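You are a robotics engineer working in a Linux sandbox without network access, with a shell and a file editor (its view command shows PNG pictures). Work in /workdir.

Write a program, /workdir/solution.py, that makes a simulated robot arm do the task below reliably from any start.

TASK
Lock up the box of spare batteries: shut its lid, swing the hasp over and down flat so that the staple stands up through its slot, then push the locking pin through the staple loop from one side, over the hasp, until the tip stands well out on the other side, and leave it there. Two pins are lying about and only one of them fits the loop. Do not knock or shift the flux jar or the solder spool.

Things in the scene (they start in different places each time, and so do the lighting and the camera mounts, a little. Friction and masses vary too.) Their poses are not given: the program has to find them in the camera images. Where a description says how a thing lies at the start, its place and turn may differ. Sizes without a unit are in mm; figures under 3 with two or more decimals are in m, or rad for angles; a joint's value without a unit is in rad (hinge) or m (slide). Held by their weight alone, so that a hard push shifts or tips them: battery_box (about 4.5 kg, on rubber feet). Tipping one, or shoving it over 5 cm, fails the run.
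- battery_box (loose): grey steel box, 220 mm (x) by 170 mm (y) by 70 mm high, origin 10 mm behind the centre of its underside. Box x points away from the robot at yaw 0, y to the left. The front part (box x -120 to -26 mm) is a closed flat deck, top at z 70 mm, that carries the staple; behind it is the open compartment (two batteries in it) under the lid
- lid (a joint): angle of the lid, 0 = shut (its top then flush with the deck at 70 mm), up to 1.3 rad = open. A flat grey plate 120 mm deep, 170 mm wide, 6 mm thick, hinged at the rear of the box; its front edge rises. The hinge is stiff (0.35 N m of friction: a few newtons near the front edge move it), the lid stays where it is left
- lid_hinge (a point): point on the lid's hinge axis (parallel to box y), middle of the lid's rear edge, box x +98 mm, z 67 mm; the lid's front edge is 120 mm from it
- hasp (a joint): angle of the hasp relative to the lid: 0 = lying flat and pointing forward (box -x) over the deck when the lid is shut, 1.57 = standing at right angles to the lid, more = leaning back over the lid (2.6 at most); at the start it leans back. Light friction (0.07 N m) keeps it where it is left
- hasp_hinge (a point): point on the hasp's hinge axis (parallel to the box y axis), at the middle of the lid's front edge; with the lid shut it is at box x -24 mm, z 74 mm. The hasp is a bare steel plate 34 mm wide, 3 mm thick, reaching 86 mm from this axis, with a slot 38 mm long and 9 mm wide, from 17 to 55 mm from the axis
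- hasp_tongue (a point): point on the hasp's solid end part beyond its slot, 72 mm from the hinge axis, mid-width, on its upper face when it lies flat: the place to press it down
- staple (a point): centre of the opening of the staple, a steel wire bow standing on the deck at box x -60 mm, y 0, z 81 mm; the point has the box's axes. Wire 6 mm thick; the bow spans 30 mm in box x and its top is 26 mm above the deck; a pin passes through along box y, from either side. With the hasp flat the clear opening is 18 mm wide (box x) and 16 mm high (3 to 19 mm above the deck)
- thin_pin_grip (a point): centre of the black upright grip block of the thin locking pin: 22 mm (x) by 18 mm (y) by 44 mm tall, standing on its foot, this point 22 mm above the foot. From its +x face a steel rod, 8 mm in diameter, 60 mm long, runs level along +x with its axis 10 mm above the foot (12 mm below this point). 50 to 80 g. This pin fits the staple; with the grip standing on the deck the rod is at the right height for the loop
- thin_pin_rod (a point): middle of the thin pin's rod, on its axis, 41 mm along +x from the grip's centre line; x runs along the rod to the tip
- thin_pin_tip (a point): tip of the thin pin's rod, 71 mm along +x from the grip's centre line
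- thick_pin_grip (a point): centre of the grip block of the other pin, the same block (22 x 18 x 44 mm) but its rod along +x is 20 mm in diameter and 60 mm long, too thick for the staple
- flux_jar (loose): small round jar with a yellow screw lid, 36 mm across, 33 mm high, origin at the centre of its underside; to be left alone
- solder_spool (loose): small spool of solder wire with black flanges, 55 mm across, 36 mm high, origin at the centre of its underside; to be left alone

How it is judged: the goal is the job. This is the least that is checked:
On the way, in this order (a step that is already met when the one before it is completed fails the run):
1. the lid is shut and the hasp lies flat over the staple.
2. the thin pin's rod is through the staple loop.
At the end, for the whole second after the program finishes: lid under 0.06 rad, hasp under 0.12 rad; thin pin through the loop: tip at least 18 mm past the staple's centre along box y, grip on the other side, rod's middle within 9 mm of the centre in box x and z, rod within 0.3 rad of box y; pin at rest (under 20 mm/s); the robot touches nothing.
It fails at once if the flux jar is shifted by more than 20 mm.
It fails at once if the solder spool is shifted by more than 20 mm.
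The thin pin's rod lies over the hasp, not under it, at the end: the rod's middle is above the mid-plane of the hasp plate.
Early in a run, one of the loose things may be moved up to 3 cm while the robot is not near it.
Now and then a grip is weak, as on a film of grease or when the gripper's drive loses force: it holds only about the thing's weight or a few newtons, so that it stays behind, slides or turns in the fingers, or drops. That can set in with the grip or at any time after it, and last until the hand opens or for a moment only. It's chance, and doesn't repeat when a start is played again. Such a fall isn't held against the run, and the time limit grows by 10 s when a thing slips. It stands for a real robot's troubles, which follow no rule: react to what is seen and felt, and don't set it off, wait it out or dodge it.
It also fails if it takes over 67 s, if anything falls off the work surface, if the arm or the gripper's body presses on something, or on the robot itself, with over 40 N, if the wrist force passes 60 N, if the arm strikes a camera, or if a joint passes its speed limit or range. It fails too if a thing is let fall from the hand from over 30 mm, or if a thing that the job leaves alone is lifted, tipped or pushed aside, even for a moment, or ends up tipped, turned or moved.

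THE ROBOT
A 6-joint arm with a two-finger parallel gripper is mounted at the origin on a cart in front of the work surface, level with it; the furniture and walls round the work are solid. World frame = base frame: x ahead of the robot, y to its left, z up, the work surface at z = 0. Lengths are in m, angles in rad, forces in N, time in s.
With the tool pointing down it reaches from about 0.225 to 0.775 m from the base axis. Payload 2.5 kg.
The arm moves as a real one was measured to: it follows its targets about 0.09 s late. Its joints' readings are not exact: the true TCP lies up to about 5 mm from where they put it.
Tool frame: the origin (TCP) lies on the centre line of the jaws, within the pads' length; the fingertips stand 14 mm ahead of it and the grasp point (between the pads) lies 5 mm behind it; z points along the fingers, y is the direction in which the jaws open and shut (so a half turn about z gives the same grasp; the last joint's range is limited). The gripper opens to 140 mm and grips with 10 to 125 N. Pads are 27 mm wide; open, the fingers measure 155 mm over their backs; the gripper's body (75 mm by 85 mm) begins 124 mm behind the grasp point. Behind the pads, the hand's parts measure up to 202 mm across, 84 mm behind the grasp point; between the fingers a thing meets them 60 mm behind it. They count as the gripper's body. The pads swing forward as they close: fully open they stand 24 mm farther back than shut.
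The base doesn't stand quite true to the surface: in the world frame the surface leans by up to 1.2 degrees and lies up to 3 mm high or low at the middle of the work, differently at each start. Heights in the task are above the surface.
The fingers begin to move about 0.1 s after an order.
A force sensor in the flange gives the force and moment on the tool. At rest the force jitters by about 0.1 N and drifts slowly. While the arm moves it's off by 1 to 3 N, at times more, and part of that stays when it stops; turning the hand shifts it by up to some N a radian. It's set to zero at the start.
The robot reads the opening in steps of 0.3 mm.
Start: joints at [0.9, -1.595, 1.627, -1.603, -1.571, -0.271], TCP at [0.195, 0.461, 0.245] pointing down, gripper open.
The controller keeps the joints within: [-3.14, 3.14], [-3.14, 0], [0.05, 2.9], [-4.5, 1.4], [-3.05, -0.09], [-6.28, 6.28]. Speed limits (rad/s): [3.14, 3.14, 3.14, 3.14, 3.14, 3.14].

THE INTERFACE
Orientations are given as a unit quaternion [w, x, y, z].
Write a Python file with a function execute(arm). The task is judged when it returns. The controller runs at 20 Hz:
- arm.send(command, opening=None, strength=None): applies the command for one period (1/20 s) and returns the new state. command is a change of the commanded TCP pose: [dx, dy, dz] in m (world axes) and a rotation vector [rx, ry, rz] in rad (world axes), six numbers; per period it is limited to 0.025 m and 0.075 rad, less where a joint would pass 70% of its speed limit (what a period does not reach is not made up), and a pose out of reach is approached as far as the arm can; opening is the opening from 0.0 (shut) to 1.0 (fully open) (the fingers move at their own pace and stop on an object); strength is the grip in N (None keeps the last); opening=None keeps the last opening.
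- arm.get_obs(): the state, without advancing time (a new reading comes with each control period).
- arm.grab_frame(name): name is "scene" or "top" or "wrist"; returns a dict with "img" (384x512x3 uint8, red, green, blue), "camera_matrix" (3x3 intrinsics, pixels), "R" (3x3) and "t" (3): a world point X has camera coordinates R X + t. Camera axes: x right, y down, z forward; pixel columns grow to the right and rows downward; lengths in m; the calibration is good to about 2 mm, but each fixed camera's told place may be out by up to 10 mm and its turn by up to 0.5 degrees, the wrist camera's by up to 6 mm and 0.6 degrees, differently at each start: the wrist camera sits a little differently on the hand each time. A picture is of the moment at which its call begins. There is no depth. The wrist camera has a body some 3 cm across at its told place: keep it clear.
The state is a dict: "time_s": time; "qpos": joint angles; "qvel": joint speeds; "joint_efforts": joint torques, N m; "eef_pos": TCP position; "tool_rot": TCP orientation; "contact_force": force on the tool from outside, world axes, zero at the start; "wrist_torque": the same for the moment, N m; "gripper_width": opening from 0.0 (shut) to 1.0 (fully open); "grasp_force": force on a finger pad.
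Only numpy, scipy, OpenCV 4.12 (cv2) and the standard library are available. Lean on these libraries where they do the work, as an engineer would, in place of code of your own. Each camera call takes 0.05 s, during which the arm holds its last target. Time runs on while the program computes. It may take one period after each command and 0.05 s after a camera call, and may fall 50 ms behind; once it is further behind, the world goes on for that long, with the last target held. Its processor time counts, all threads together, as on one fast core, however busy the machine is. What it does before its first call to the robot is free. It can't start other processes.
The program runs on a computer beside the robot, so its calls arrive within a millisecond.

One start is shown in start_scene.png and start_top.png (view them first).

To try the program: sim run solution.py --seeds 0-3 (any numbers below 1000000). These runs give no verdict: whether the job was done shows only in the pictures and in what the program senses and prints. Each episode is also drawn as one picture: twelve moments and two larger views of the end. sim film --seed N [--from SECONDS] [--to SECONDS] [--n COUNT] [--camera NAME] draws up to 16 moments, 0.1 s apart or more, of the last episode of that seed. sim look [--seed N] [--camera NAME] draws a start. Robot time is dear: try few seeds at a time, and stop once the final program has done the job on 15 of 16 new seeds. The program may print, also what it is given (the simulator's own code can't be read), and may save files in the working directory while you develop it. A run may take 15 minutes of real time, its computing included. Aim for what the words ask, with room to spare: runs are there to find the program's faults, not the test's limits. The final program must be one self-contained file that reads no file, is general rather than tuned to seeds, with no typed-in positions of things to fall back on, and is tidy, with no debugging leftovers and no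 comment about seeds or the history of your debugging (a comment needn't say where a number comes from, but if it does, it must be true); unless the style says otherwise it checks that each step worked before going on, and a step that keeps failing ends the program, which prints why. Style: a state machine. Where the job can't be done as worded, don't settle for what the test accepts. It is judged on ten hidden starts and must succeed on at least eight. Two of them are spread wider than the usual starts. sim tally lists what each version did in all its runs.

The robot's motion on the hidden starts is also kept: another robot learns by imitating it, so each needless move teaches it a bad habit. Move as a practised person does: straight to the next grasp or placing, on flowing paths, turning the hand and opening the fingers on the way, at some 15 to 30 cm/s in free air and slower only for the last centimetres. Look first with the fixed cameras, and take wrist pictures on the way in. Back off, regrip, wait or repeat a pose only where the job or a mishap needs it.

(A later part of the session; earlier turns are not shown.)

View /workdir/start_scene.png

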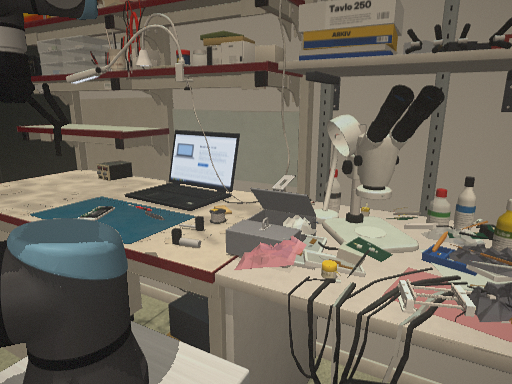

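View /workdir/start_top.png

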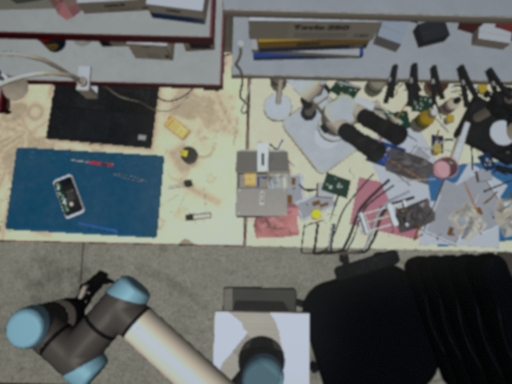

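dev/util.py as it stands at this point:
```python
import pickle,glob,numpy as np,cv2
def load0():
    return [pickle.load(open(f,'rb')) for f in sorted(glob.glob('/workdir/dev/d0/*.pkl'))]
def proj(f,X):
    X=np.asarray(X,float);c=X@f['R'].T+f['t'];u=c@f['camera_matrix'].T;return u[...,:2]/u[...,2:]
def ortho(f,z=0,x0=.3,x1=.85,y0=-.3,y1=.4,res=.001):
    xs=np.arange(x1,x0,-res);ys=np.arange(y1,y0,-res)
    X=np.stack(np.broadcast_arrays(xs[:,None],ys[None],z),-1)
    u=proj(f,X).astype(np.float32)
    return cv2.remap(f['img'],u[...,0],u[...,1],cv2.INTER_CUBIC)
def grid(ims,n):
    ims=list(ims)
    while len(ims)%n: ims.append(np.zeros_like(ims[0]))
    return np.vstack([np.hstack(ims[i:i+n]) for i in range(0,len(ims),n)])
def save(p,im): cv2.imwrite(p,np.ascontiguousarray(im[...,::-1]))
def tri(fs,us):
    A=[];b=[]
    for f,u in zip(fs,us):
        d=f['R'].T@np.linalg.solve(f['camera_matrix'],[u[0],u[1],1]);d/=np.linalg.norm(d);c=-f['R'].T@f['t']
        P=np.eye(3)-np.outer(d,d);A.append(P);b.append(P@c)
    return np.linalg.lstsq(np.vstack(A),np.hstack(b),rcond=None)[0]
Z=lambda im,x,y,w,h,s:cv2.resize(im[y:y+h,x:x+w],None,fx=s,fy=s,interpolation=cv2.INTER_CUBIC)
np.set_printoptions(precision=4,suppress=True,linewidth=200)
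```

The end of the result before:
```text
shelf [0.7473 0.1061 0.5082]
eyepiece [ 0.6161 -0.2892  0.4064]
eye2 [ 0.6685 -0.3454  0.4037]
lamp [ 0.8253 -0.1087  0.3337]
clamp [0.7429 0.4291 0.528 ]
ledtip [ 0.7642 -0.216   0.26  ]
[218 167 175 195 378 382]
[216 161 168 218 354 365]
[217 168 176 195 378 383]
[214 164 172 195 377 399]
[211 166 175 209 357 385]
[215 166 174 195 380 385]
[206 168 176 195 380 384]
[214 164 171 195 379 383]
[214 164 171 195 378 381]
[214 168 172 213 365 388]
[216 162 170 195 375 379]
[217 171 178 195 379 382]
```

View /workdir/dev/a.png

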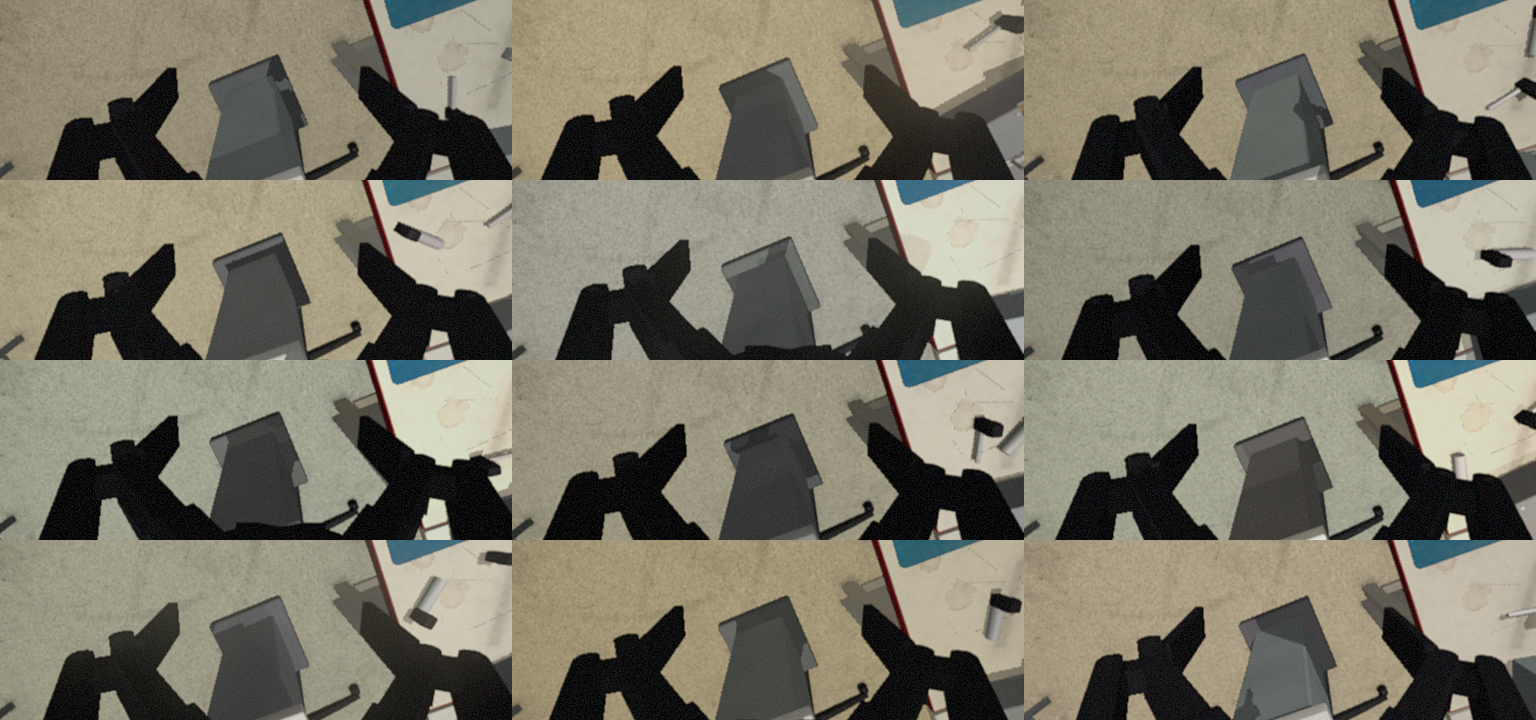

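```bash
cd /workdir/dev; cat > vis.py <<'E'
import itertools
import time

import cv2
import numpy as np
from scipy.spatial.transform import Rotation

cv2.setNumThreads(1)

MM = 1e-3
UP = np.array([0.0, 0.0, 1.0])

# ---------------------------------------------------------------- geometry

DECK = 70 * MM
LID_HINGE = np.array([98, 0, 67]) * MM
HASP_HINGE = np.array([-122, 0, 7]) * MM        # from the lid's hinge, lid shut
HASP_LENGTH = 86 * MM
STAPLE = np.array([-60, 0, 81]) * MM
BLOCK = np.array([11, 9, 22]) * MM              # half sizes of a pin's grip block
ROD_TIP = np.array([71, 0, -12]) * MM           # from the block's centre
THIN, THICK = 4 * MM, 10 * MM                   # rod radii

STROKE = 140 * MM
PAD_HALF_WIDTH, PAD_THICKNESS = 13.5 * MM, 7.5 * MM
TIP_SHUT = 14 * MM

# A box estimate is [x, y, z, yaw, tilt about x, tilt about y, lid, hasp];
# a pin estimate is [x, y, z, yaw, pitch, roll] of its block's centre.
YAW, LID, HASP, PITCH, ROLL = 3, 6, 7, 4, 5


def unit(v):
    return v / (np.linalg.norm(v, axis=-1, keepdims=True) + 1e-12)


def wrap(angle):
    return (angle + np.pi) % (2 * np.pi) - np.pi


def turn(axes, angles):
    """Rotation matrix (or a stack of them) from Euler angles."""
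    return Rotation.from_euler(axes, angles).as_matrix()


def place(rot, origin, points):
    """Points (n, 3) put through a stack of m poses: (m, n, 3)."""
    return points @ rot.swapaxes(-1, -2) + origin[..., None, :]


def box_axes(box):
    return turn("zxy", box[..., 3:6])


def pin_axes(pin):
    return turn("ZYX", pin[..., 3:6])


def from_box(box, point):
    return box[:3] + np.asarray(point) @ box_axes(box).T


def to_box(box, point):
    return (point - box[:3]) @ box_axes(box)


def fingertip_reach(gap):
    """How far the fingertips stand ahead of the TCP; the pads swing on an arc."""
    link, offset = 100 * MM, 5 * MM
    return TIP_SHUT - np.sqrt(link**2 - offset**2) + np.sqrt(link**2 - (gap / 2 - offset) ** 2)


def sample_lines(lines, spacing):
    """Points and directions along line segments that are given in mm."""
    points, directions = [], []
    for a, b in np.array(lines, float):
        n = max(1, round(np.linalg.norm(b - a) / spacing))
        points.append(a + np.outer((np.arange(n) + 0.5) / n, b - a))
        directions.append(np.tile(unit(b - a), (n, 1)))
    return np.vstack(points) * MM, np.vstack(directions)


def mirrored(*lines):
    return [np.array(line) * [1, side, 1] for line in lines for side in (1, -1)]


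def hidden_by(eye, points, low, high):
    """Whether the sight line to each point passes through an axis-aligned block."""
    ray = eye - points + 1e-9
    a, b = (low - points) / ray, (high - points) / ray
    enter, leave = np.minimum(a, b).max(-1), np.maximum(a, b).min(-1)
    return (enter < leave) & (leave > 0)


# ------------------------------------------------------------- edge models
# A model maps a stack of estimates and the eye's place to points on the thing's
# edges, the edges' directions there, and which of the points can be seen.

BOX_EDGES = [sample_lines(lines, spacing) for lines, spacing in (
    ([[(-120, -82, 70), (-120, 82, 70)], [(-26, -82, 70), (-26, 82, 70)],
      [(-120, -82, 2), (-120, 82, 2)]]
     + mirrored([(-117, 85, 70), (-28, 85, 70)], [(-117, 85, 2), (97, 85, 2)],
                [(-120, 85, 5), (-120, 85, 66)], [(100, 85, 5), (100, 85, 62)]), 11),
    ([[(-120, -82, 3), (-120, 82, 3)], [(3, -75, 3), (3, 75, 3)]]
     + mirrored([(-118, 85, 3), (-2, 85, 3)]), 11),
    ([[(-86, -15, -1), (-86, 15, -1)]]
     + mirrored([(-84, 17, -1), (-3, 17, -1)], [(-53, 4.5, -1), (-19, 4.5, -1)]), 8))]
BOX_SOLIDS = np.array([[(-119, -84, 3), (99, 84, 69)],
                       [(-119, -84, -3), (0, 84, 2)],
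                       [(-85, -16, -4), (0, 16, -2)]]) * MM
BOX_PART = np.concatenate([np.full(len(e[0]), i) for i, e in enumerate(BOX_EDGES)])


def box_model(boxes, eye):
    body = box_axes(boxes), boxes[:, :3]
    lid = body[0] @ turn("y", boxes[:, [LID]]), body[1] + body[0] @ LID_HINGE
    hasp = lid[0] @ turn("y", boxes[:, [HASP]]), lid[1] + lid[0] @ HASP_HINGE
    parts = body, lid, hasp
    points = np.concatenate([place(*pose, e[0]) for pose, e in zip(parts, BOX_EDGES)], 1)
    along = np.concatenate([e[1] @ pose[0].swapaxes(1, 2) for pose, e in zip(parts, BOX_EDGES)], 1)
    seen = np.ones(points.shape[:2], bool)
    for (rot, origin), solid in zip(parts, BOX_SOLIDS):
        seen &= ~hidden_by((eye - origin[:, None]) @ rot, (points - origin[:, None]) @ rot, *solid)
    return points, along, seen


# ------------------------------------------------------------------ vision

class View:
    """One picture with its calibration and its edge maps."""

    def __init__(self, frame, correction=np.zeros(6)):
        nudge = Rotation.from_rotvec(correction[3:]).as_matrix()
        self.K = frame["camera_matrix"]
        self.R = nudge @ frame["R"]
        self.t = nudge @ frame["t"] + correction[:3]
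        self.eye = -self.R.T @ self.t
        self.image = frame["img"]
        self.free = np.zeros(self.image.shape[:2], np.uint8)
        self.free[4:-4, 4:-4] = 1
        # Log brightness and two colour ratios: edges are as strong in shade as in light.
        logs = cv2.LUT(self.image, np.log(np.arange(256, dtype=np.float32) + 20))
        mix = np.float32([[1 / 3, 1 / 3, 1 / 3], [0.8, -0.8, 0], [-0.5, -0.5, 1]])
        self.tones = cv2.GaussianBlur(cv2.transform(logs, mix), (0, 0), 0.8)
        self.fields = {}

    def project(self, points):
        p = points @ (self.K @ self.R).T + self.K @ self.t
        return p[..., :2] / p[..., 2:]

    def cast(self, pixel, point, normal):
        """Where a pixel's sight line meets a plane."""
        ray = self.R.T @ np.linalg.solve(self.K, [pixel[0], pixel[1], 1])
        return self.eye + ray * ((point - self.eye) @ normal) / (ray @ normal)

    @staticmethod
    def read(image, pixels):
        flat = pixels.reshape(len(pixels), -1, 2).astype(np.float32)
        values = cv2.remap(image, flat, None, cv2.INTER_LINEAR)
        return values.reshape(pixels.shape[:-1] + image.shape[2:])

    def field(self, blur):
        """Edge direction as a doubled-angle vector whose length saturates with contrast."""
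        if not self.fields:
            gx, gy = (cv2.Sobel(self.tones, -1, *d, scale=1 / 8) for d in ((1, 0), (0, 1)))
            xx, yy, xy = (cv2.transform(g, np.ones((1, 3))) for g in (gx * gx, gy * gy, gx * gy))
            scale = self.free / (xx + yy + 0.025**2)
            self.fields[0] = cv2.merge([(xx - yy) * scale, 2 * xy * scale])
        if blur not in self.fields:
            self.fields[blur] = cv2.GaussianBlur(self.fields[0], (0, 0), blur)
        return self.fields[blur]

    def outline(self, model, estimates):
        """Pixels, edge normals and visibility of a model's points."""
        points, along, seen = model(np.atleast_2d(estimates), self.eye)
        pixels = self.project(points)
        step = self.project(points + along * MM) - pixels
        normals = unit(step[..., ::-1] * [1, -1])
        return pixels, normals, seen & (self.read(self.free, pixels) > 0)

    def agreement(self, pixels, normals, blur):
        """How well the picture's edges run along the given ones, point by point."""
        f = self.read(self.field(blur), pixels)
        nx, ny = np.float32(normals[..., 0]), np.float32(normals[..., 1])
        return f[..., 0] * (nx * nx - ny * ny) + f[..., 1] * (2 * nx * ny)

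    def score(self, model, estimates, blur):
        pixels, normals, seen = self.outline(model, estimates)
        return (self.agreement(pixels, normals, blur) * seen).sum(1)

    def slide(self, model, estimate, shifts, blur):
        """The score of one estimate under each of many small level shifts."""
        trio = np.tile(estimate, (3, 1))
        trio[1, 0] += 0.01
        trio[2, 1] += 0.01
        pixels, normals, seen = self.outline(model, trio)
        pixels = np.float32(pixels[:, seen[0]])
        if not pixels.size:
            return np.zeros(len(shifts))
        rate = (pixels[1:] - pixels[0]).reshape(2, -1) / 0.01
        moved = pixels[0] + (np.float32(shifts) @ rate).reshape(len(shifts), -1, 2)
        return self.agreement(moved, normals[0, seen[0]], blur).sum(1)

    def edge_peaks(self, pixels, normals, reach):
        """Offsets and strengths of the edges that cross each point's normal."""
        offsets = np.arange(-reach - 2, reach + 3)
        strip = (pixels[:, None, None] + offsets[:, None, None] * normals[:, None, None]
                 + np.arange(-3, 4, 1.5)[:, None] * (normals[:, ::-1] * [1, -1])[:, None, None])
        profile = self.read(self.tones, strip).mean(2)
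        slope = np.linalg.norm(profile[:, 2:] - profile[:, :-2], axis=2) / 2
        a, b, c = slope[:, :-2], slope[:, 1:-1], slope[:, 2:]
        peak = (b > a) & (b >= c) & (self.read(self.free, strip[:, 2:-2, 2]) > 0)
        where = offsets[2:-2] + peak * 0.5 * (c - a) / np.maximum(2 * b - a - c, 1e-6)
        return where, peak * b**2 / (b**2 + 0.025**2)

    def fit(self, model, start, spread, reaches=(6, 3, 2)):
        """Robust Gauss-Newton fit to the picture's edges, held to the start by `spread`.

        Returns the estimate and each point's support (NaN where it is not seen)."""
        estimate, spread = np.array(start, float), np.array(spread, float)
        steps = np.diag(spread)[spread > 0]
        total = np.zeros(len(steps))
        for reach in reaches:
            pixels, normals, seen = self.outline(model, np.vstack([estimate, estimate + 0.01 * steps]))
            support = np.full(seen.shape[1], np.nan)
            seen = seen[0]
            if not seen.any():
                break
            pixels, normals = pixels[:, seen], normals[0, seen]
            jac = ((pixels[1:] - pixels[0]) * normals).sum(2).T / 0.01
            where, strength = self.edge_peaks(pixels[0], normals, reach + 1)
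            change = np.zeros(len(steps))
            for width in np.linspace(0.7, 0.45, 4) * reach:
                vote = strength * np.exp(-0.5 * ((where - (jac @ change)[:, None]) / width) ** 2)
                weight = vote / (vote.sum(1, keepdims=True) + 0.25) / 1.5**2
                change = np.linalg.solve((jac.T * weight.sum(1)) @ jac + np.eye(len(steps)),
                                         jac.T @ (weight * where).sum(1) - total)
            total += change
            estimate += change @ steps
            support[seen] = vote.max(1)
        return estimate, support


def grid(*axes):
    return np.array(list(itertools.product(*axes)))


def varied(estimate, index, values):
    stack = np.tile(estimate, (len(values), 1))
    stack[:, index] = values
    return stack
E
cat >> util.py <<'E'
def draw(view,model,est,s=3,box=None,sup=None,col=(255,0,0),im=None):
    if im is None: im=cv2.resize(view.image,None,fx=s,fy=s,interpolation=cv2.INTER_CUBIC)
    px,n,seen=view.outline(model,est)
    for i,(p,m,v) in enumerate(zip(px[0],n[0],seen[0])):
        if not v: continue
        t=np.array([m[1],-m[0]])*1.2;c=col if sup is None or not sup[i]>.4 else (0,255,0)
        a=((p-t+.5)*s-.5)*16;b=((p+t+.5)*s-.5)*16
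        cv2.line(im,tuple(a.astype(int).tolist()),tuple(b.astype(int).tolist()),c,1,cv2.LINE_AA,4)
    if box: x,y,w,h=box;im=im[y*s:(y+h)*s,x*s:(x+w)*s]
    return im
E
cat > t_top.py <<'E'
from util import *
import util
import vis
from vis import *
def only(model,keep):
    return lambda e,eye:tuple(a[:,keep] for a in model(e,eye))
def find_box(top):
    deck=only(box_model,(BOX_PART==0)&(np.vstack([e[0] for e in BOX_EDGES])[:,2]>0.069))
    mid=np.array([.58,0,0,0,0,0,.7,2.1])
    xs,ys=np.arange(-.18,.2,.006),np.arange(-.3,.33,.006)
    shifts=grid(xs,ys);yaws=np.arange(-.6,.61,.075)
    S=np.array([top.slide(deck,b,shifts,1.0) for b in varied(mid,YAW,yaws)]).reshape(len(yaws),len(xs),len(ys))
    best=S.max(0);pk=np.flatnonzero(best==cv2.dilate(best,np.ones((5,5))))
    pk=pk[np.argsort(-best.ravel()[pk])[:12]]
    out=[]
    for k in pk:
        b=mid.copy();b[:2]+=shifts[k];b[YAW]=yaws[S.argmax(0).ravel()[k]]
        b,_=top.fit(deck,b,[.01,.01,0,.1,0,0,0,0],(2,))
        c=varied(b,LID,np.arange(0,1.35,.07));b=c[top.score(only(box_model,BOX_PART<2),c,1.0).argmax()]
        c=varied(b,HASP,np.arange(1.5,2.65,.1));b=c[top.score(box_model,c,1.0).argmax()]
        b,sup=top.fit(box_model,b,[.01,.01,0,.1,0,0,.1,.2],(2,))
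        out.append((top.score(box_model,b,0)[0],best.ravel()[k],b,sup))
    out.sort(key=lambda o:-o[0]);return out
if __name__=='__main__':
  ims=[]
  for d in load0():
    t=time.process_time();v=View(d['top']);o=find_box(v)
    print(round(time.process_time()-t,3),o[0][2],[(round(float(a[0]),1),round(float(a[1]),1),int(1000*np.linalg.norm(a[2][:2]-o[0][2][:2]))) for a in o[:4]])
    ims.append(draw(v,box_model,o[0][2],4,(195,130,130,115),o[0][3]))
  save('a.png',util.grid(ims,4))
E
python3 t_top.py
```

View /workdir/dev/a.png

```text
1.388 [ 0.5665  0.0193  0.     -0.2073  0.      0.      0.7559  2.0432] [(96.6, 26.6, 0), (49.9, 16.9, 84), (48.8, 17.8, 49), (47.4, 17.4, 55)]
1.23 [ 0.5322  0.1412  0.      0.1683  0.      0.     -0.0235  2.6726] [(111.8, 32.9, 0), (90.5, 19.8, 27), (76.4, 20.6, 96), (73.5, 18.8, 183)]
0.962 [ 0.5349 -0.0223  0.     -0.1766  0.      0.      0.6783  2.2179] [(99.1, 30.0, 0), (63.0, 15.3, 183), (57.2, 18.3, 71), (55.4, 15.3, 293)]
1.045 [0.5598 0.0332 0.     0.0435 0.     0.     0.4425 2.2909] [(92.7, 23.7, 0), (60.8, 14.2, 183), (60.8, 29.5, 122), (58.1, 17.9, 76)]
0.956 [ 0.5153  0.0574  0.     -0.172   0.      0.      0.7121  2.2814] [(98.8, 28.9, 0), (54.8, 20.9, 73), (39.1, 15.9, 210), (38.4, 15.1, 251)]
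0.958 [ 0.5297  0.0739  0.     -0.0608  0.      0.      0.7791  1.4084] [(92.6, 29.8, 0), (85.8, 17.3, 39), (73.4, 19.3, 172), (66.2, 14.9, 48)]
0.928 [ 0.5244 -0.001   0.     -0.1263  0.      0.      1.3402  2.6297] [(79.3, 26.0, 0), (72.3, 16.0, 185), (60.3, 17.2, 266), (49.9, 15.5, 45)]
0.99 [ 0.5661  0.0435  0.     -0.1112  0.      0.      0.519   2.4111] [(98.8, 27.9, 0), (62.5, 18.1, 101), (61.2, 19.7, 233), (55.6, 18.4, 27)]
0.941 [0.5859 0.0801 0.     0.1049 0.     0.     0.7492 2.1307] [(94.9, 26.2, 0), (71.8, 24.0, 146), (69.9, 21.9, 118), (65.1, 15.9, 96)]
0.941 [0.6285 0.0555 0.     0.1151 0.     0.     0.7142 2.1741] [(97.4, 31.8, 0), (81.9, 28.4, 120), (69.7, 20.8, 150), (59.6, 17.8, 142)]
0.949 [ 0.5171  0.0098  0.     -0.1374  0.      0.      0.6366  1.9425] [(89.8, 27.4, 0), (59.3, 15.8, 100), (54.9, 15.3, 260), (53.5, 15.7, 62)]
0.932 [ 0.5888  0.0367  0.     -0.1872  0.      0.      0.4701  2.3569] [(90.9, 27.3, 0), (56.6, 16.5, 251), (51.1, 20.4, 129), (49.3, 17.2, 144)]
```

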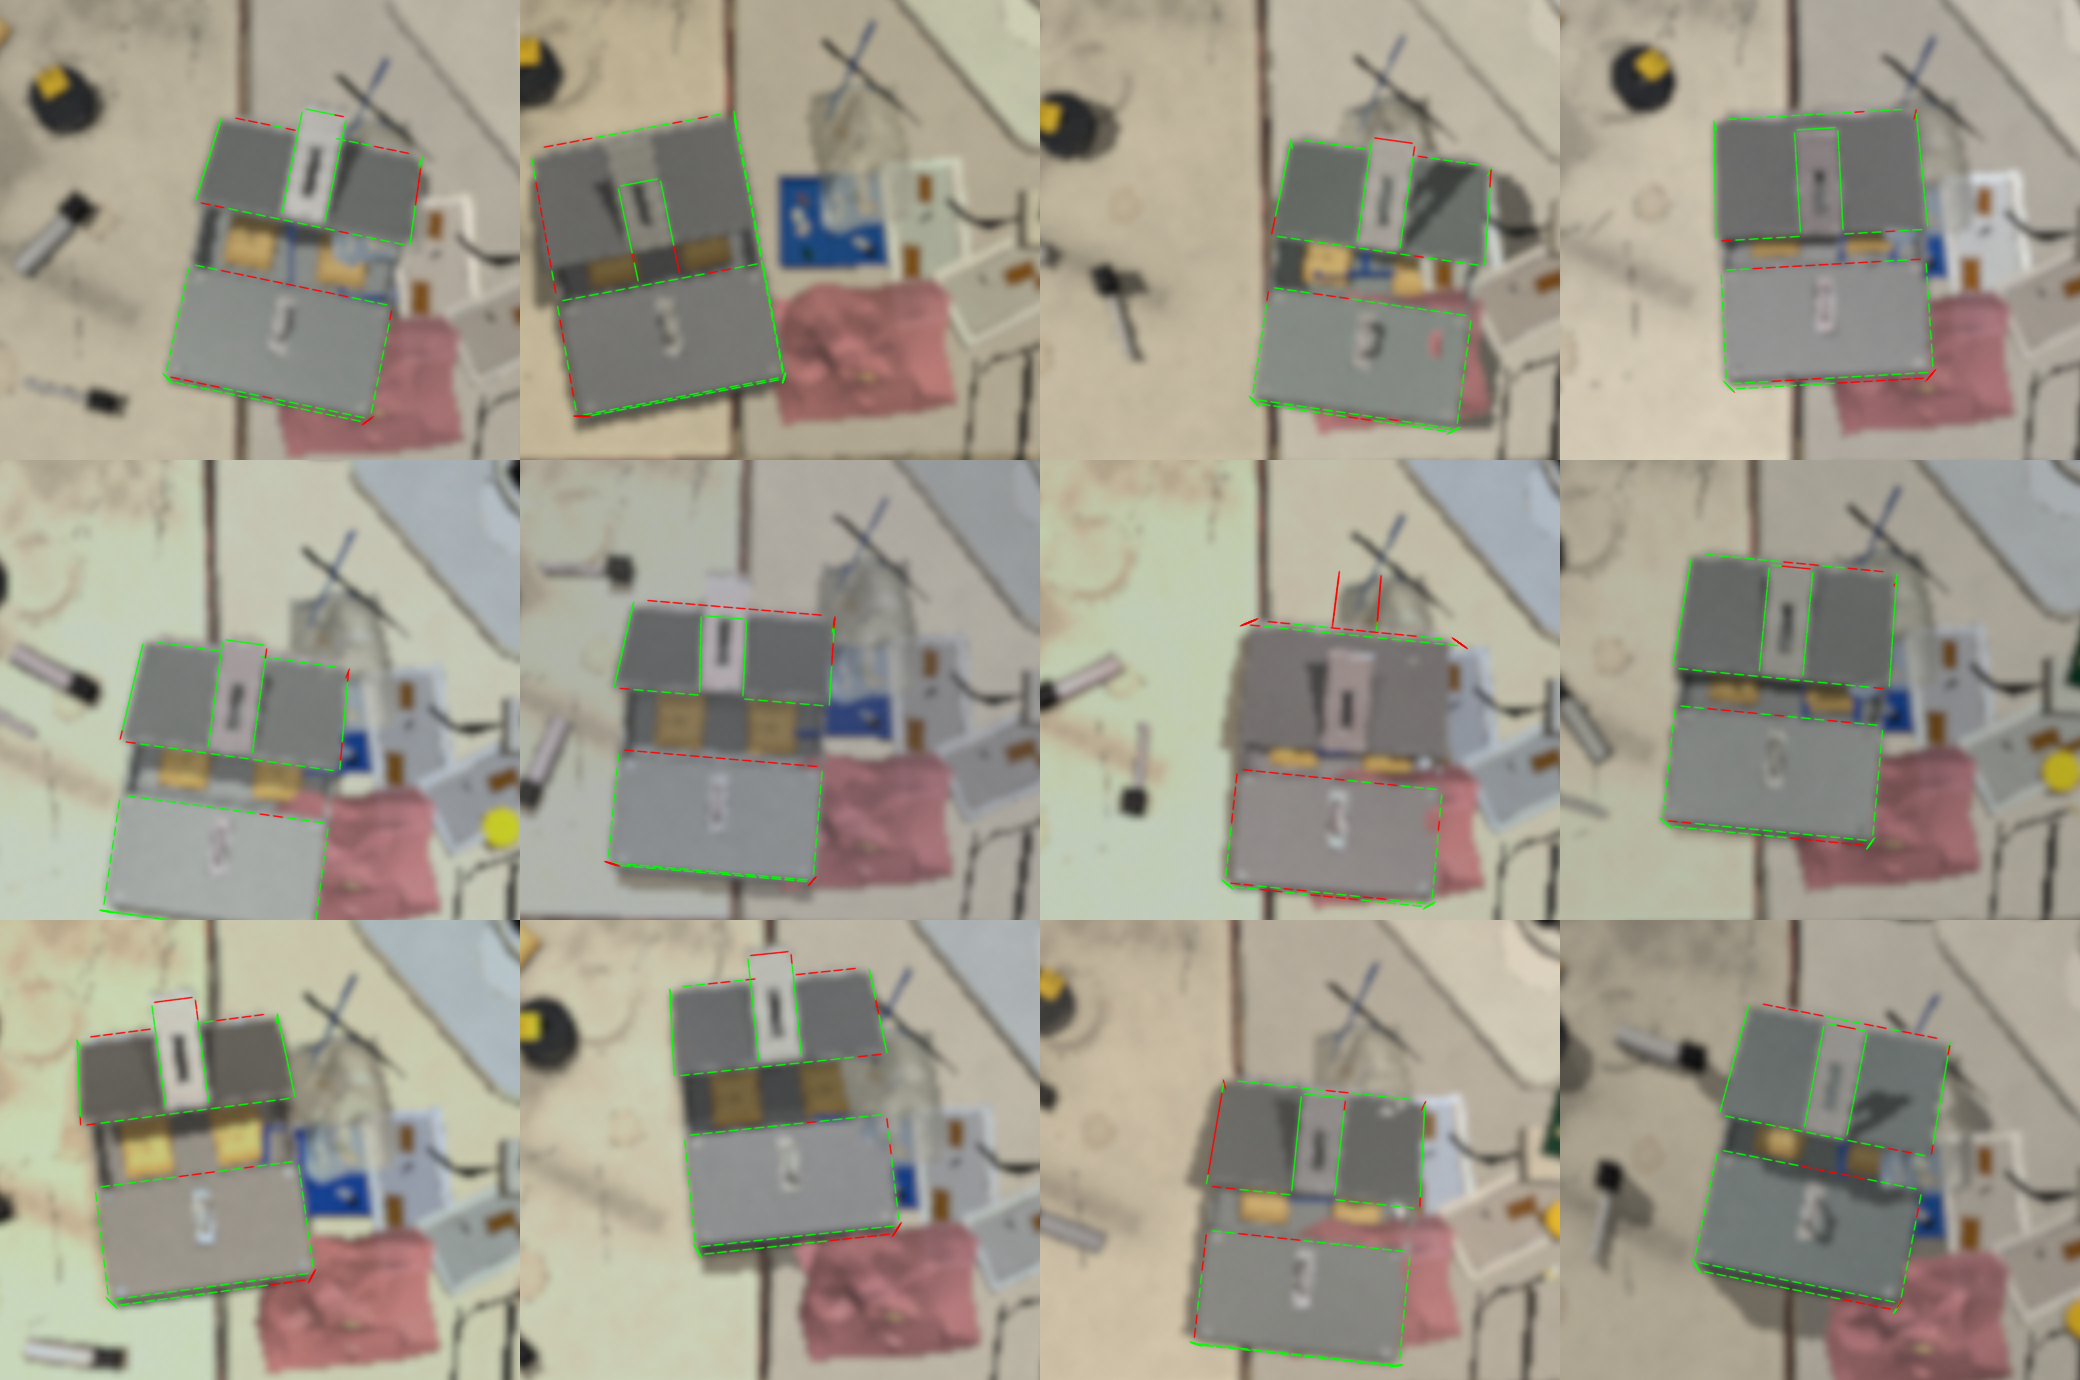

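```bash
cd /workdir/dev; python3 -c "
import cProfile,pstats
from t_top import *
d=load0()[0]
cProfile.run('find_box(View(d[\"top\"]))','pr');pstats.Stats('pr').sort_stats('tottime').print_stats(12)" | tail -22
cat > t_pad.py <<'E'
from util import *
import util
from vis import *
def pad_model_for(gap,Rt,p):
    def model(E,eye):
        P=[];A=[]
        for e in E:
            hw,th,tip,g=13.5+e[6],7.5+e[7],fingertip_reach(gap)*1e3+e[8],gap*500+e[9]
            L=mirrored([(hw,g+1.5,tip),(hw,g+th-1.5,tip)],[(hw-2,g,tip),(-hw+3,g,tip)],[(hw,g+th,tip-3),(hw,g+th,tip-48)],[(-hw,g,tip-3),(-hw,g,tip-48)])
            pts=[];al=[]
            for (a,b),n in zip(L,[3,3,5,5,6,6,6,6]):
                pts.append(a+np.outer((np.arange(n)+.5)/n,b-a));al.append(np.tile(unit(b-a),(n,1)))
            pts=np.vstack(pts)*MM@Rt.T+p;al=np.vstack(al)@Rt.T
            W=Rotation.from_rotvec(e[3:6]).as_matrix()
            P.append((pts-eye)@W.T+eye+Rt@e[:3]);A.append(al)
        P=np.array(P);return P,np.array(A),np.ones(P.shape[:2],bool)
    return model
ims=[];Es=[]
for d in load0():
    o=d['obs'];Rt=Rotation.from_quat(o['tool_rot'],scalar_first=True).as_matrix()
    v=View(d['wrist']);m=pad_model_for(.14,Rt,o['eef_pos'])
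    c=np.zeros((441,10));c[:,:2]=grid(*[np.linspace(-.01,.01,21)]*2);e=c[v.score(m,c,1).argmax()]
    e,s=v.fit(m,e,[.005,.005,.005,.006,.006,.006,3,3,0,0],(4,2,2));Es.append(e)
    print(e[:3]*1e3,e[3:],np.nanmean(s))
    ims.append(draw(v,m,e,4,(120,195,300,100),s))
print(np.mean(Es,0),np.std(Es,0))
save('a.png',util.grid(ims[:6],2))
E
python3 t_pad.py
```

View /workdir/dev/a.png

```text
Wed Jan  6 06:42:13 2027    pr

         15025 function calls (15017 primitive calls) in 0.267 seconds

   Ordered by: internal time
   List reduced from 169 to 12 due to restriction <12>

   ncalls  tottime  percall  cumtime  percall filename:lineno(function)
     1001    0.054    0.000    0.054    0.000 {method 'reduce' of 'numpy.ufunc' objects}
      178    0.047    0.000    0.047    0.000 {remap}
       17    0.040    0.002    0.129    0.008 /workdir/dev/vis.py:191(slide)
       53    0.016    0.000    0.072    0.001 /workdir/dev/vis.py:181(agreement)
      231    0.015    0.000    0.057    0.000 /workdir/dev/vis.py:87(hidden_by)
       77    0.015    0.000    0.084    0.001 /workdir/dev/vis.py:114(box_model)
      154    0.007    0.000    0.007    0.000 /workdir/dev/vis.py:147(project)
       24    0.007    0.000    0.053    0.002 /workdir/dev/vis.py:216(fit)
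      231    0.006    0.000    0.008    0.000 /workdir/dev/vis.py:41(turn)
       36    0.006    0.000    0.006    0.000 {method 'argmax' of 'numpy.ndarray' objects}
       24    0.005    0.000    0.013    0.001 /workdir/dev/vis.py:204(edge_peaks)
      298    0.005    0.000    0.005    0.000 {method 'astype' of 'numpy.ndarray' objects}


[-2.2662  1.3787 -3.9986] [ 0.0009  0.0029  0.0043 -1.0966 -1.083   0.      0.    ] 0.961080146954634
[-1.3577 -4.3522 -2.9483] [ 0.0008  0.0022  0.0039 -0.8764 -1.2685  0.      0.    ] 0.9464659147431655
[-3.2006  0.5614 -1.7471] [-0.0005 -0.001  -0.002  -1.0357 -1.0921  0.      0.    ] 0.9806064831930964
[ 1.1658 -0.333  -4.9088] [ 0.0003  0.0017  0.003  -1.1238 -0.9609  0.      0.    ] 0.9597657149136534
[ 2.1088 -0.2875  2.241 ] [ 0.0011  0.0019  0.0051 -0.8229 -1.1142  0.      0.    ] 0.9246783208344219
[ 0.5391  1.3715 -6.6196] [ 0.0002  0.0014  0.0026 -0.913  -1.0806  0.      0.    ] 0.9564902874113839
[ 5.1409  0.8077 -0.4479] [-0.     -0.0008 -0.0008 -0.8903 -1.2581  0.      0.    ] 0.9664823468534933
[ 0.7129 -1.5776 -3.9428] [ 0.0002  0.0016  0.0033 -1.1211 -1.1417  0.      0.    ] 0.9488569692228964
[-0.3641 -2.3147 -3.8011] [-0.0006 -0.0014 -0.0026 -0.9929 -1.4359  0.      0.    ] 0.9802324880060695
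[ 1.032   1.974  -3.2016] [ 0.0003 -0.0001  0.0014 -0.6778 -1.0302  0.      0.    ] 0.9354704477695751
[-2.3275 -4.1894  0.2192] [ 0.0011  0.0019  0.0035 -1.1076 -1.1834  0.      0.    ] 0.9773876768267223
[-3.4196  1.8477 -0.774 ] [-0.0007 -0.0008 -0.0012 -1.0414 -1.2335  0.      0.    ] 0.9431819531724752
[-0.0002 -0.0004 -0.0025  0.0003  0.0008  0.0017 -0.975  -1.1568  0.      0.    ] [0.0024 0.0021 0.0024 0.0006 0.0014 0.0026 0.1343 0.1222 0.     0.    ]
```

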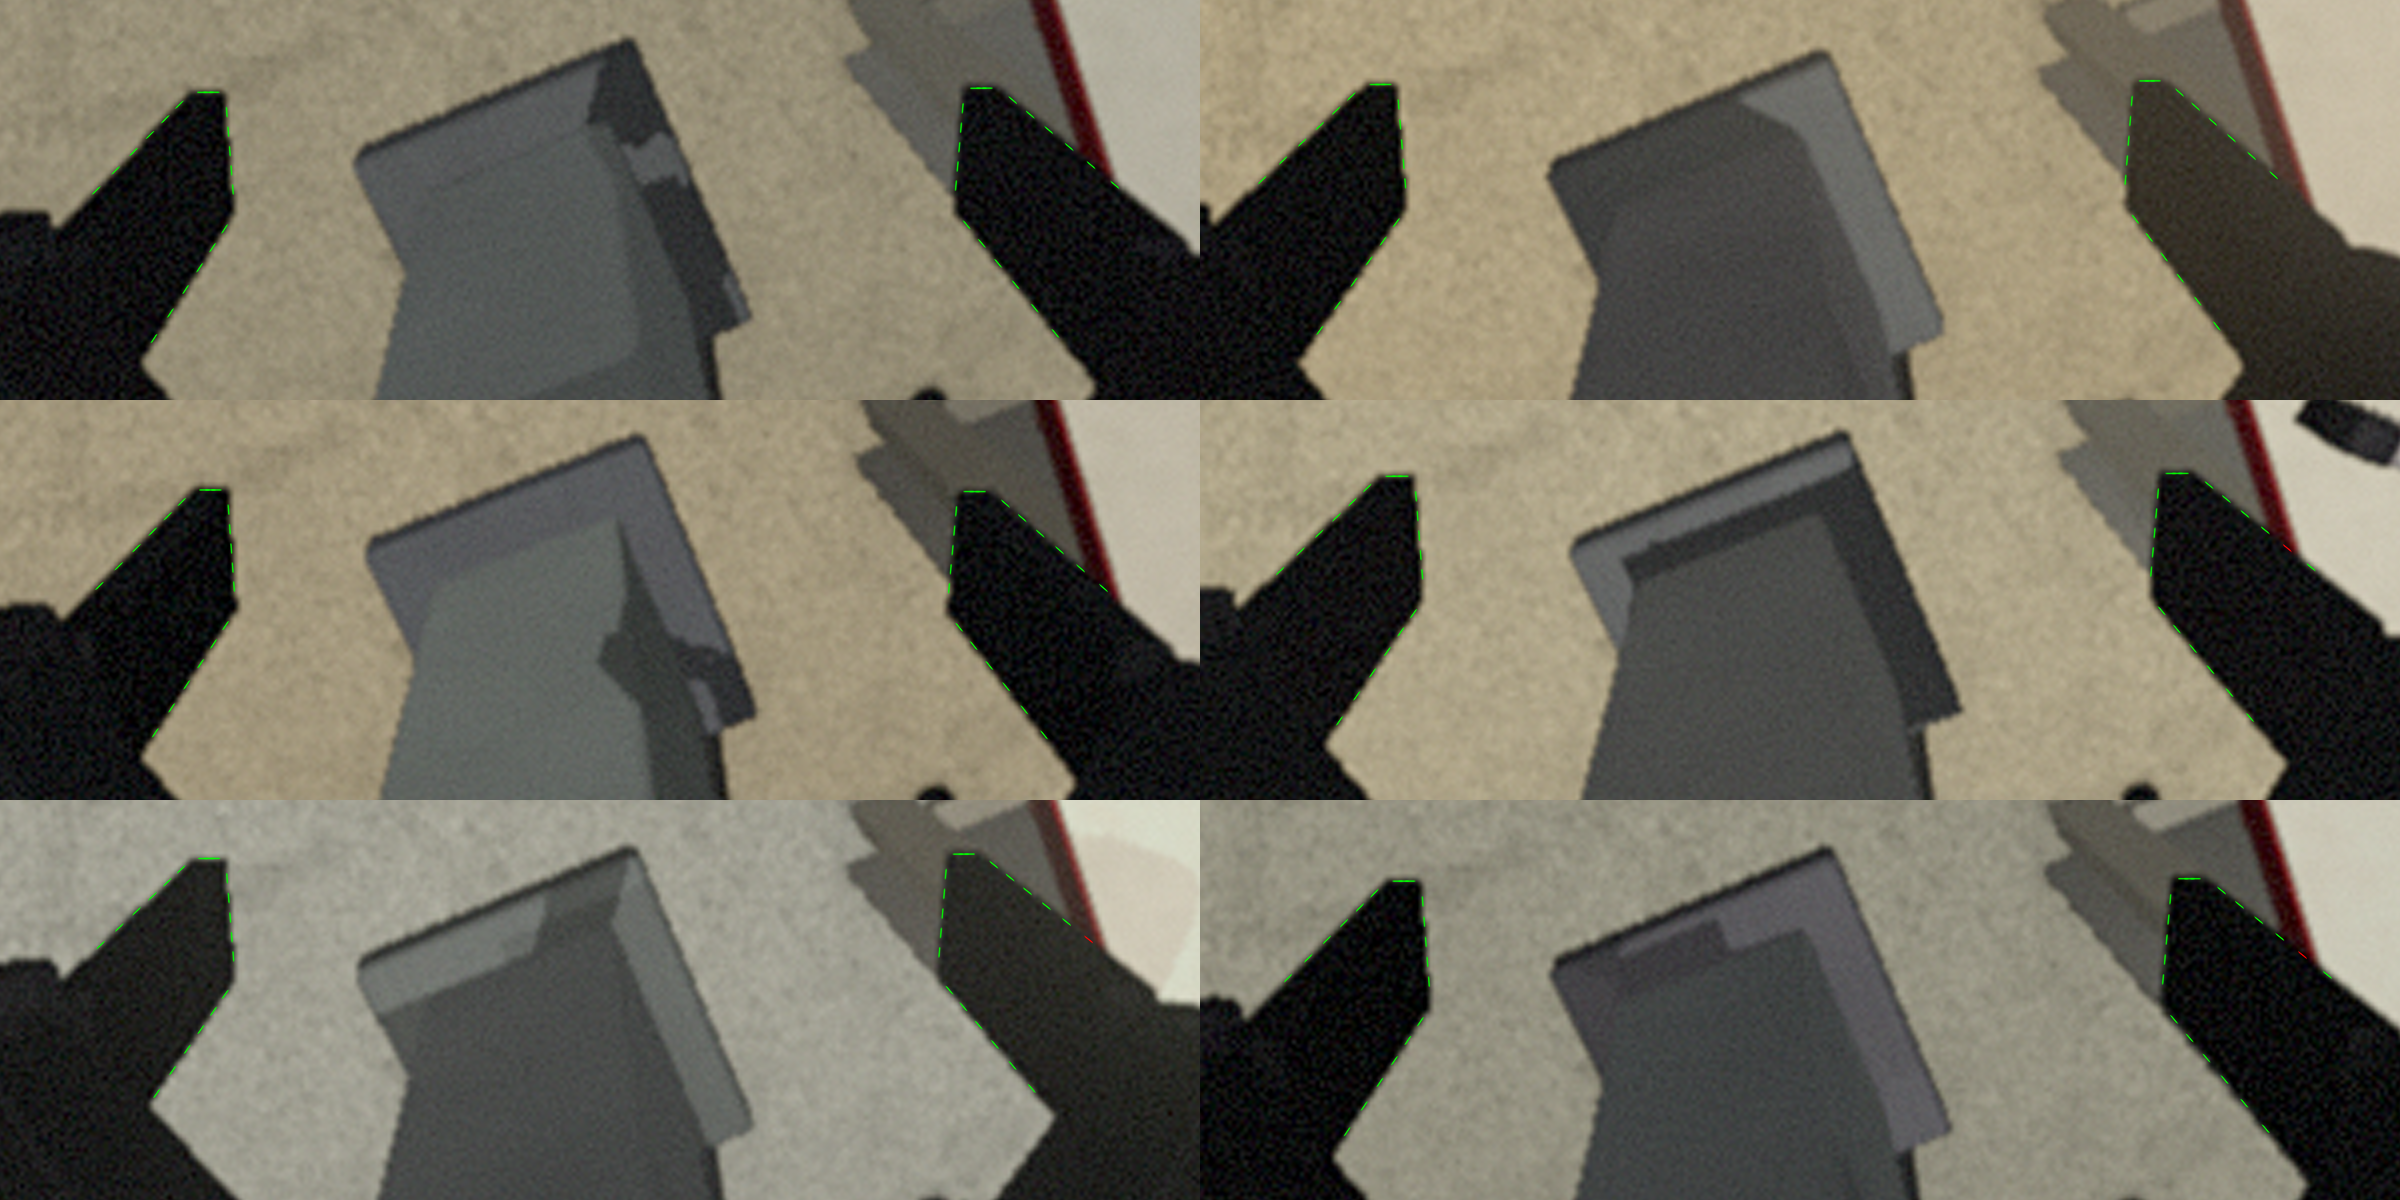

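```bash
cd /workdir/dev; export OPENBLAS_NUM_THREADS=1; cat > t_pad2.py <<'E'
exec(open('t_pad.py').read().split('ims=[]')[0])
Es=[]
def cal(f,o):
    Rt=Rotation.from_quat(o['tool_rot'],scalar_first=True).as_matrix()
    v=View(f);m=pad_model_for(.14,Rt,o['eef_pos'])
    c=np.zeros((441,10));c[:,6:]=-.9,-1.15,0,.57;c[:,:2]=grid(*[np.linspace(-.01,.01,21)]*2);e=c[v.score(m,c,1).argmax()]
    return v.fit(m,e,[.005,.005,.005,.006,.006,.006,0,0,0,0],(4,2,2))[0],Rt
for d in load0(): Es.append(cal(d['wrist'],d['obs'])[0])
print(np.mean(Es,0)*1e3,np.std(Es,0)*1e3)
ims=[]
for k in ['3747','3927','3537']:
    F,L=pickle.load(open('d1/%s.pkl'%k,'rb'))
    e,R0=cal(F[2],F[2]['obs']);print(e*1e3)
    for i in (4,7,10,11):
        o=F[i]['obs'];Rt=Rotation.from_quat(o['tool_rot'],scalar_first=True).as_matrix()
        e2=e.copy();e2[3:6]=Rt@R0.T@e[3:6];v=View(F[i]);m=pad_model_for(o['gripper_width']*.14,Rt,o['eef_pos'])
        if i<10: m0=m;m=lambda E,eye:tuple(a[:,np.r_[0:6,16:28]] for a in m0(E,eye))
        e3,s=v.fit(m,e2,[0,0,0,0,0,0,0,0,5,1],(4,2,2));print(i,o['gripper_width'],e3[8:])
        ims.append(draw(v,m,e3,4,(200,195,130,80),s))
save('a.png',util.grid(ims,4))
E
python3 t_pad2.py
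```

View /workdir/dev/a.png

```text
[   -0.7871    -0.3787    -0.9545     0.2463     0.7981     1.6671  -900.     -1150.         0.       570.    ] [2.4292 2.1477 2.3941 0.6411 1.4414 2.5673 0.     0.     0.     0.    ]
[   -2.8689     1.4367    -2.5504     0.7867     2.9273     4.3514  -900.     -1150.         0.       570.    ]
4 0.0 [-0.3496  0.5383]
7 0.0 [-0.2613  0.7279]
10 0.40037142857142854 [-0.2773  0.5429]
11 0.40037142857142854 [-0.1899  0.5675]
[   -2.0087    -4.3429    -1.3308     0.9888     2.0671     3.897   -900.     -1150.         0.       570.    ]
4 0.0 [-0.8876  0.6439]
7 0.0 [-0.4186  0.7291]
10 0.40037142857142854 [-0.6062  0.5375]
11 0.40037142857142854 [-0.3207  0.3819]
[   -3.8262     0.6104    -0.2572    -0.5268    -1.0224    -2.0719  -900.     -1150.         0.       570.    ]
4 0.0 [-0.6744  0.5071]
7 0.0 [-0.8422  0.5551]
10 0.40037142857142854 [-0.7825  0.5496]
11 0.40037142857142854 [-1.2046  0.5293]
```

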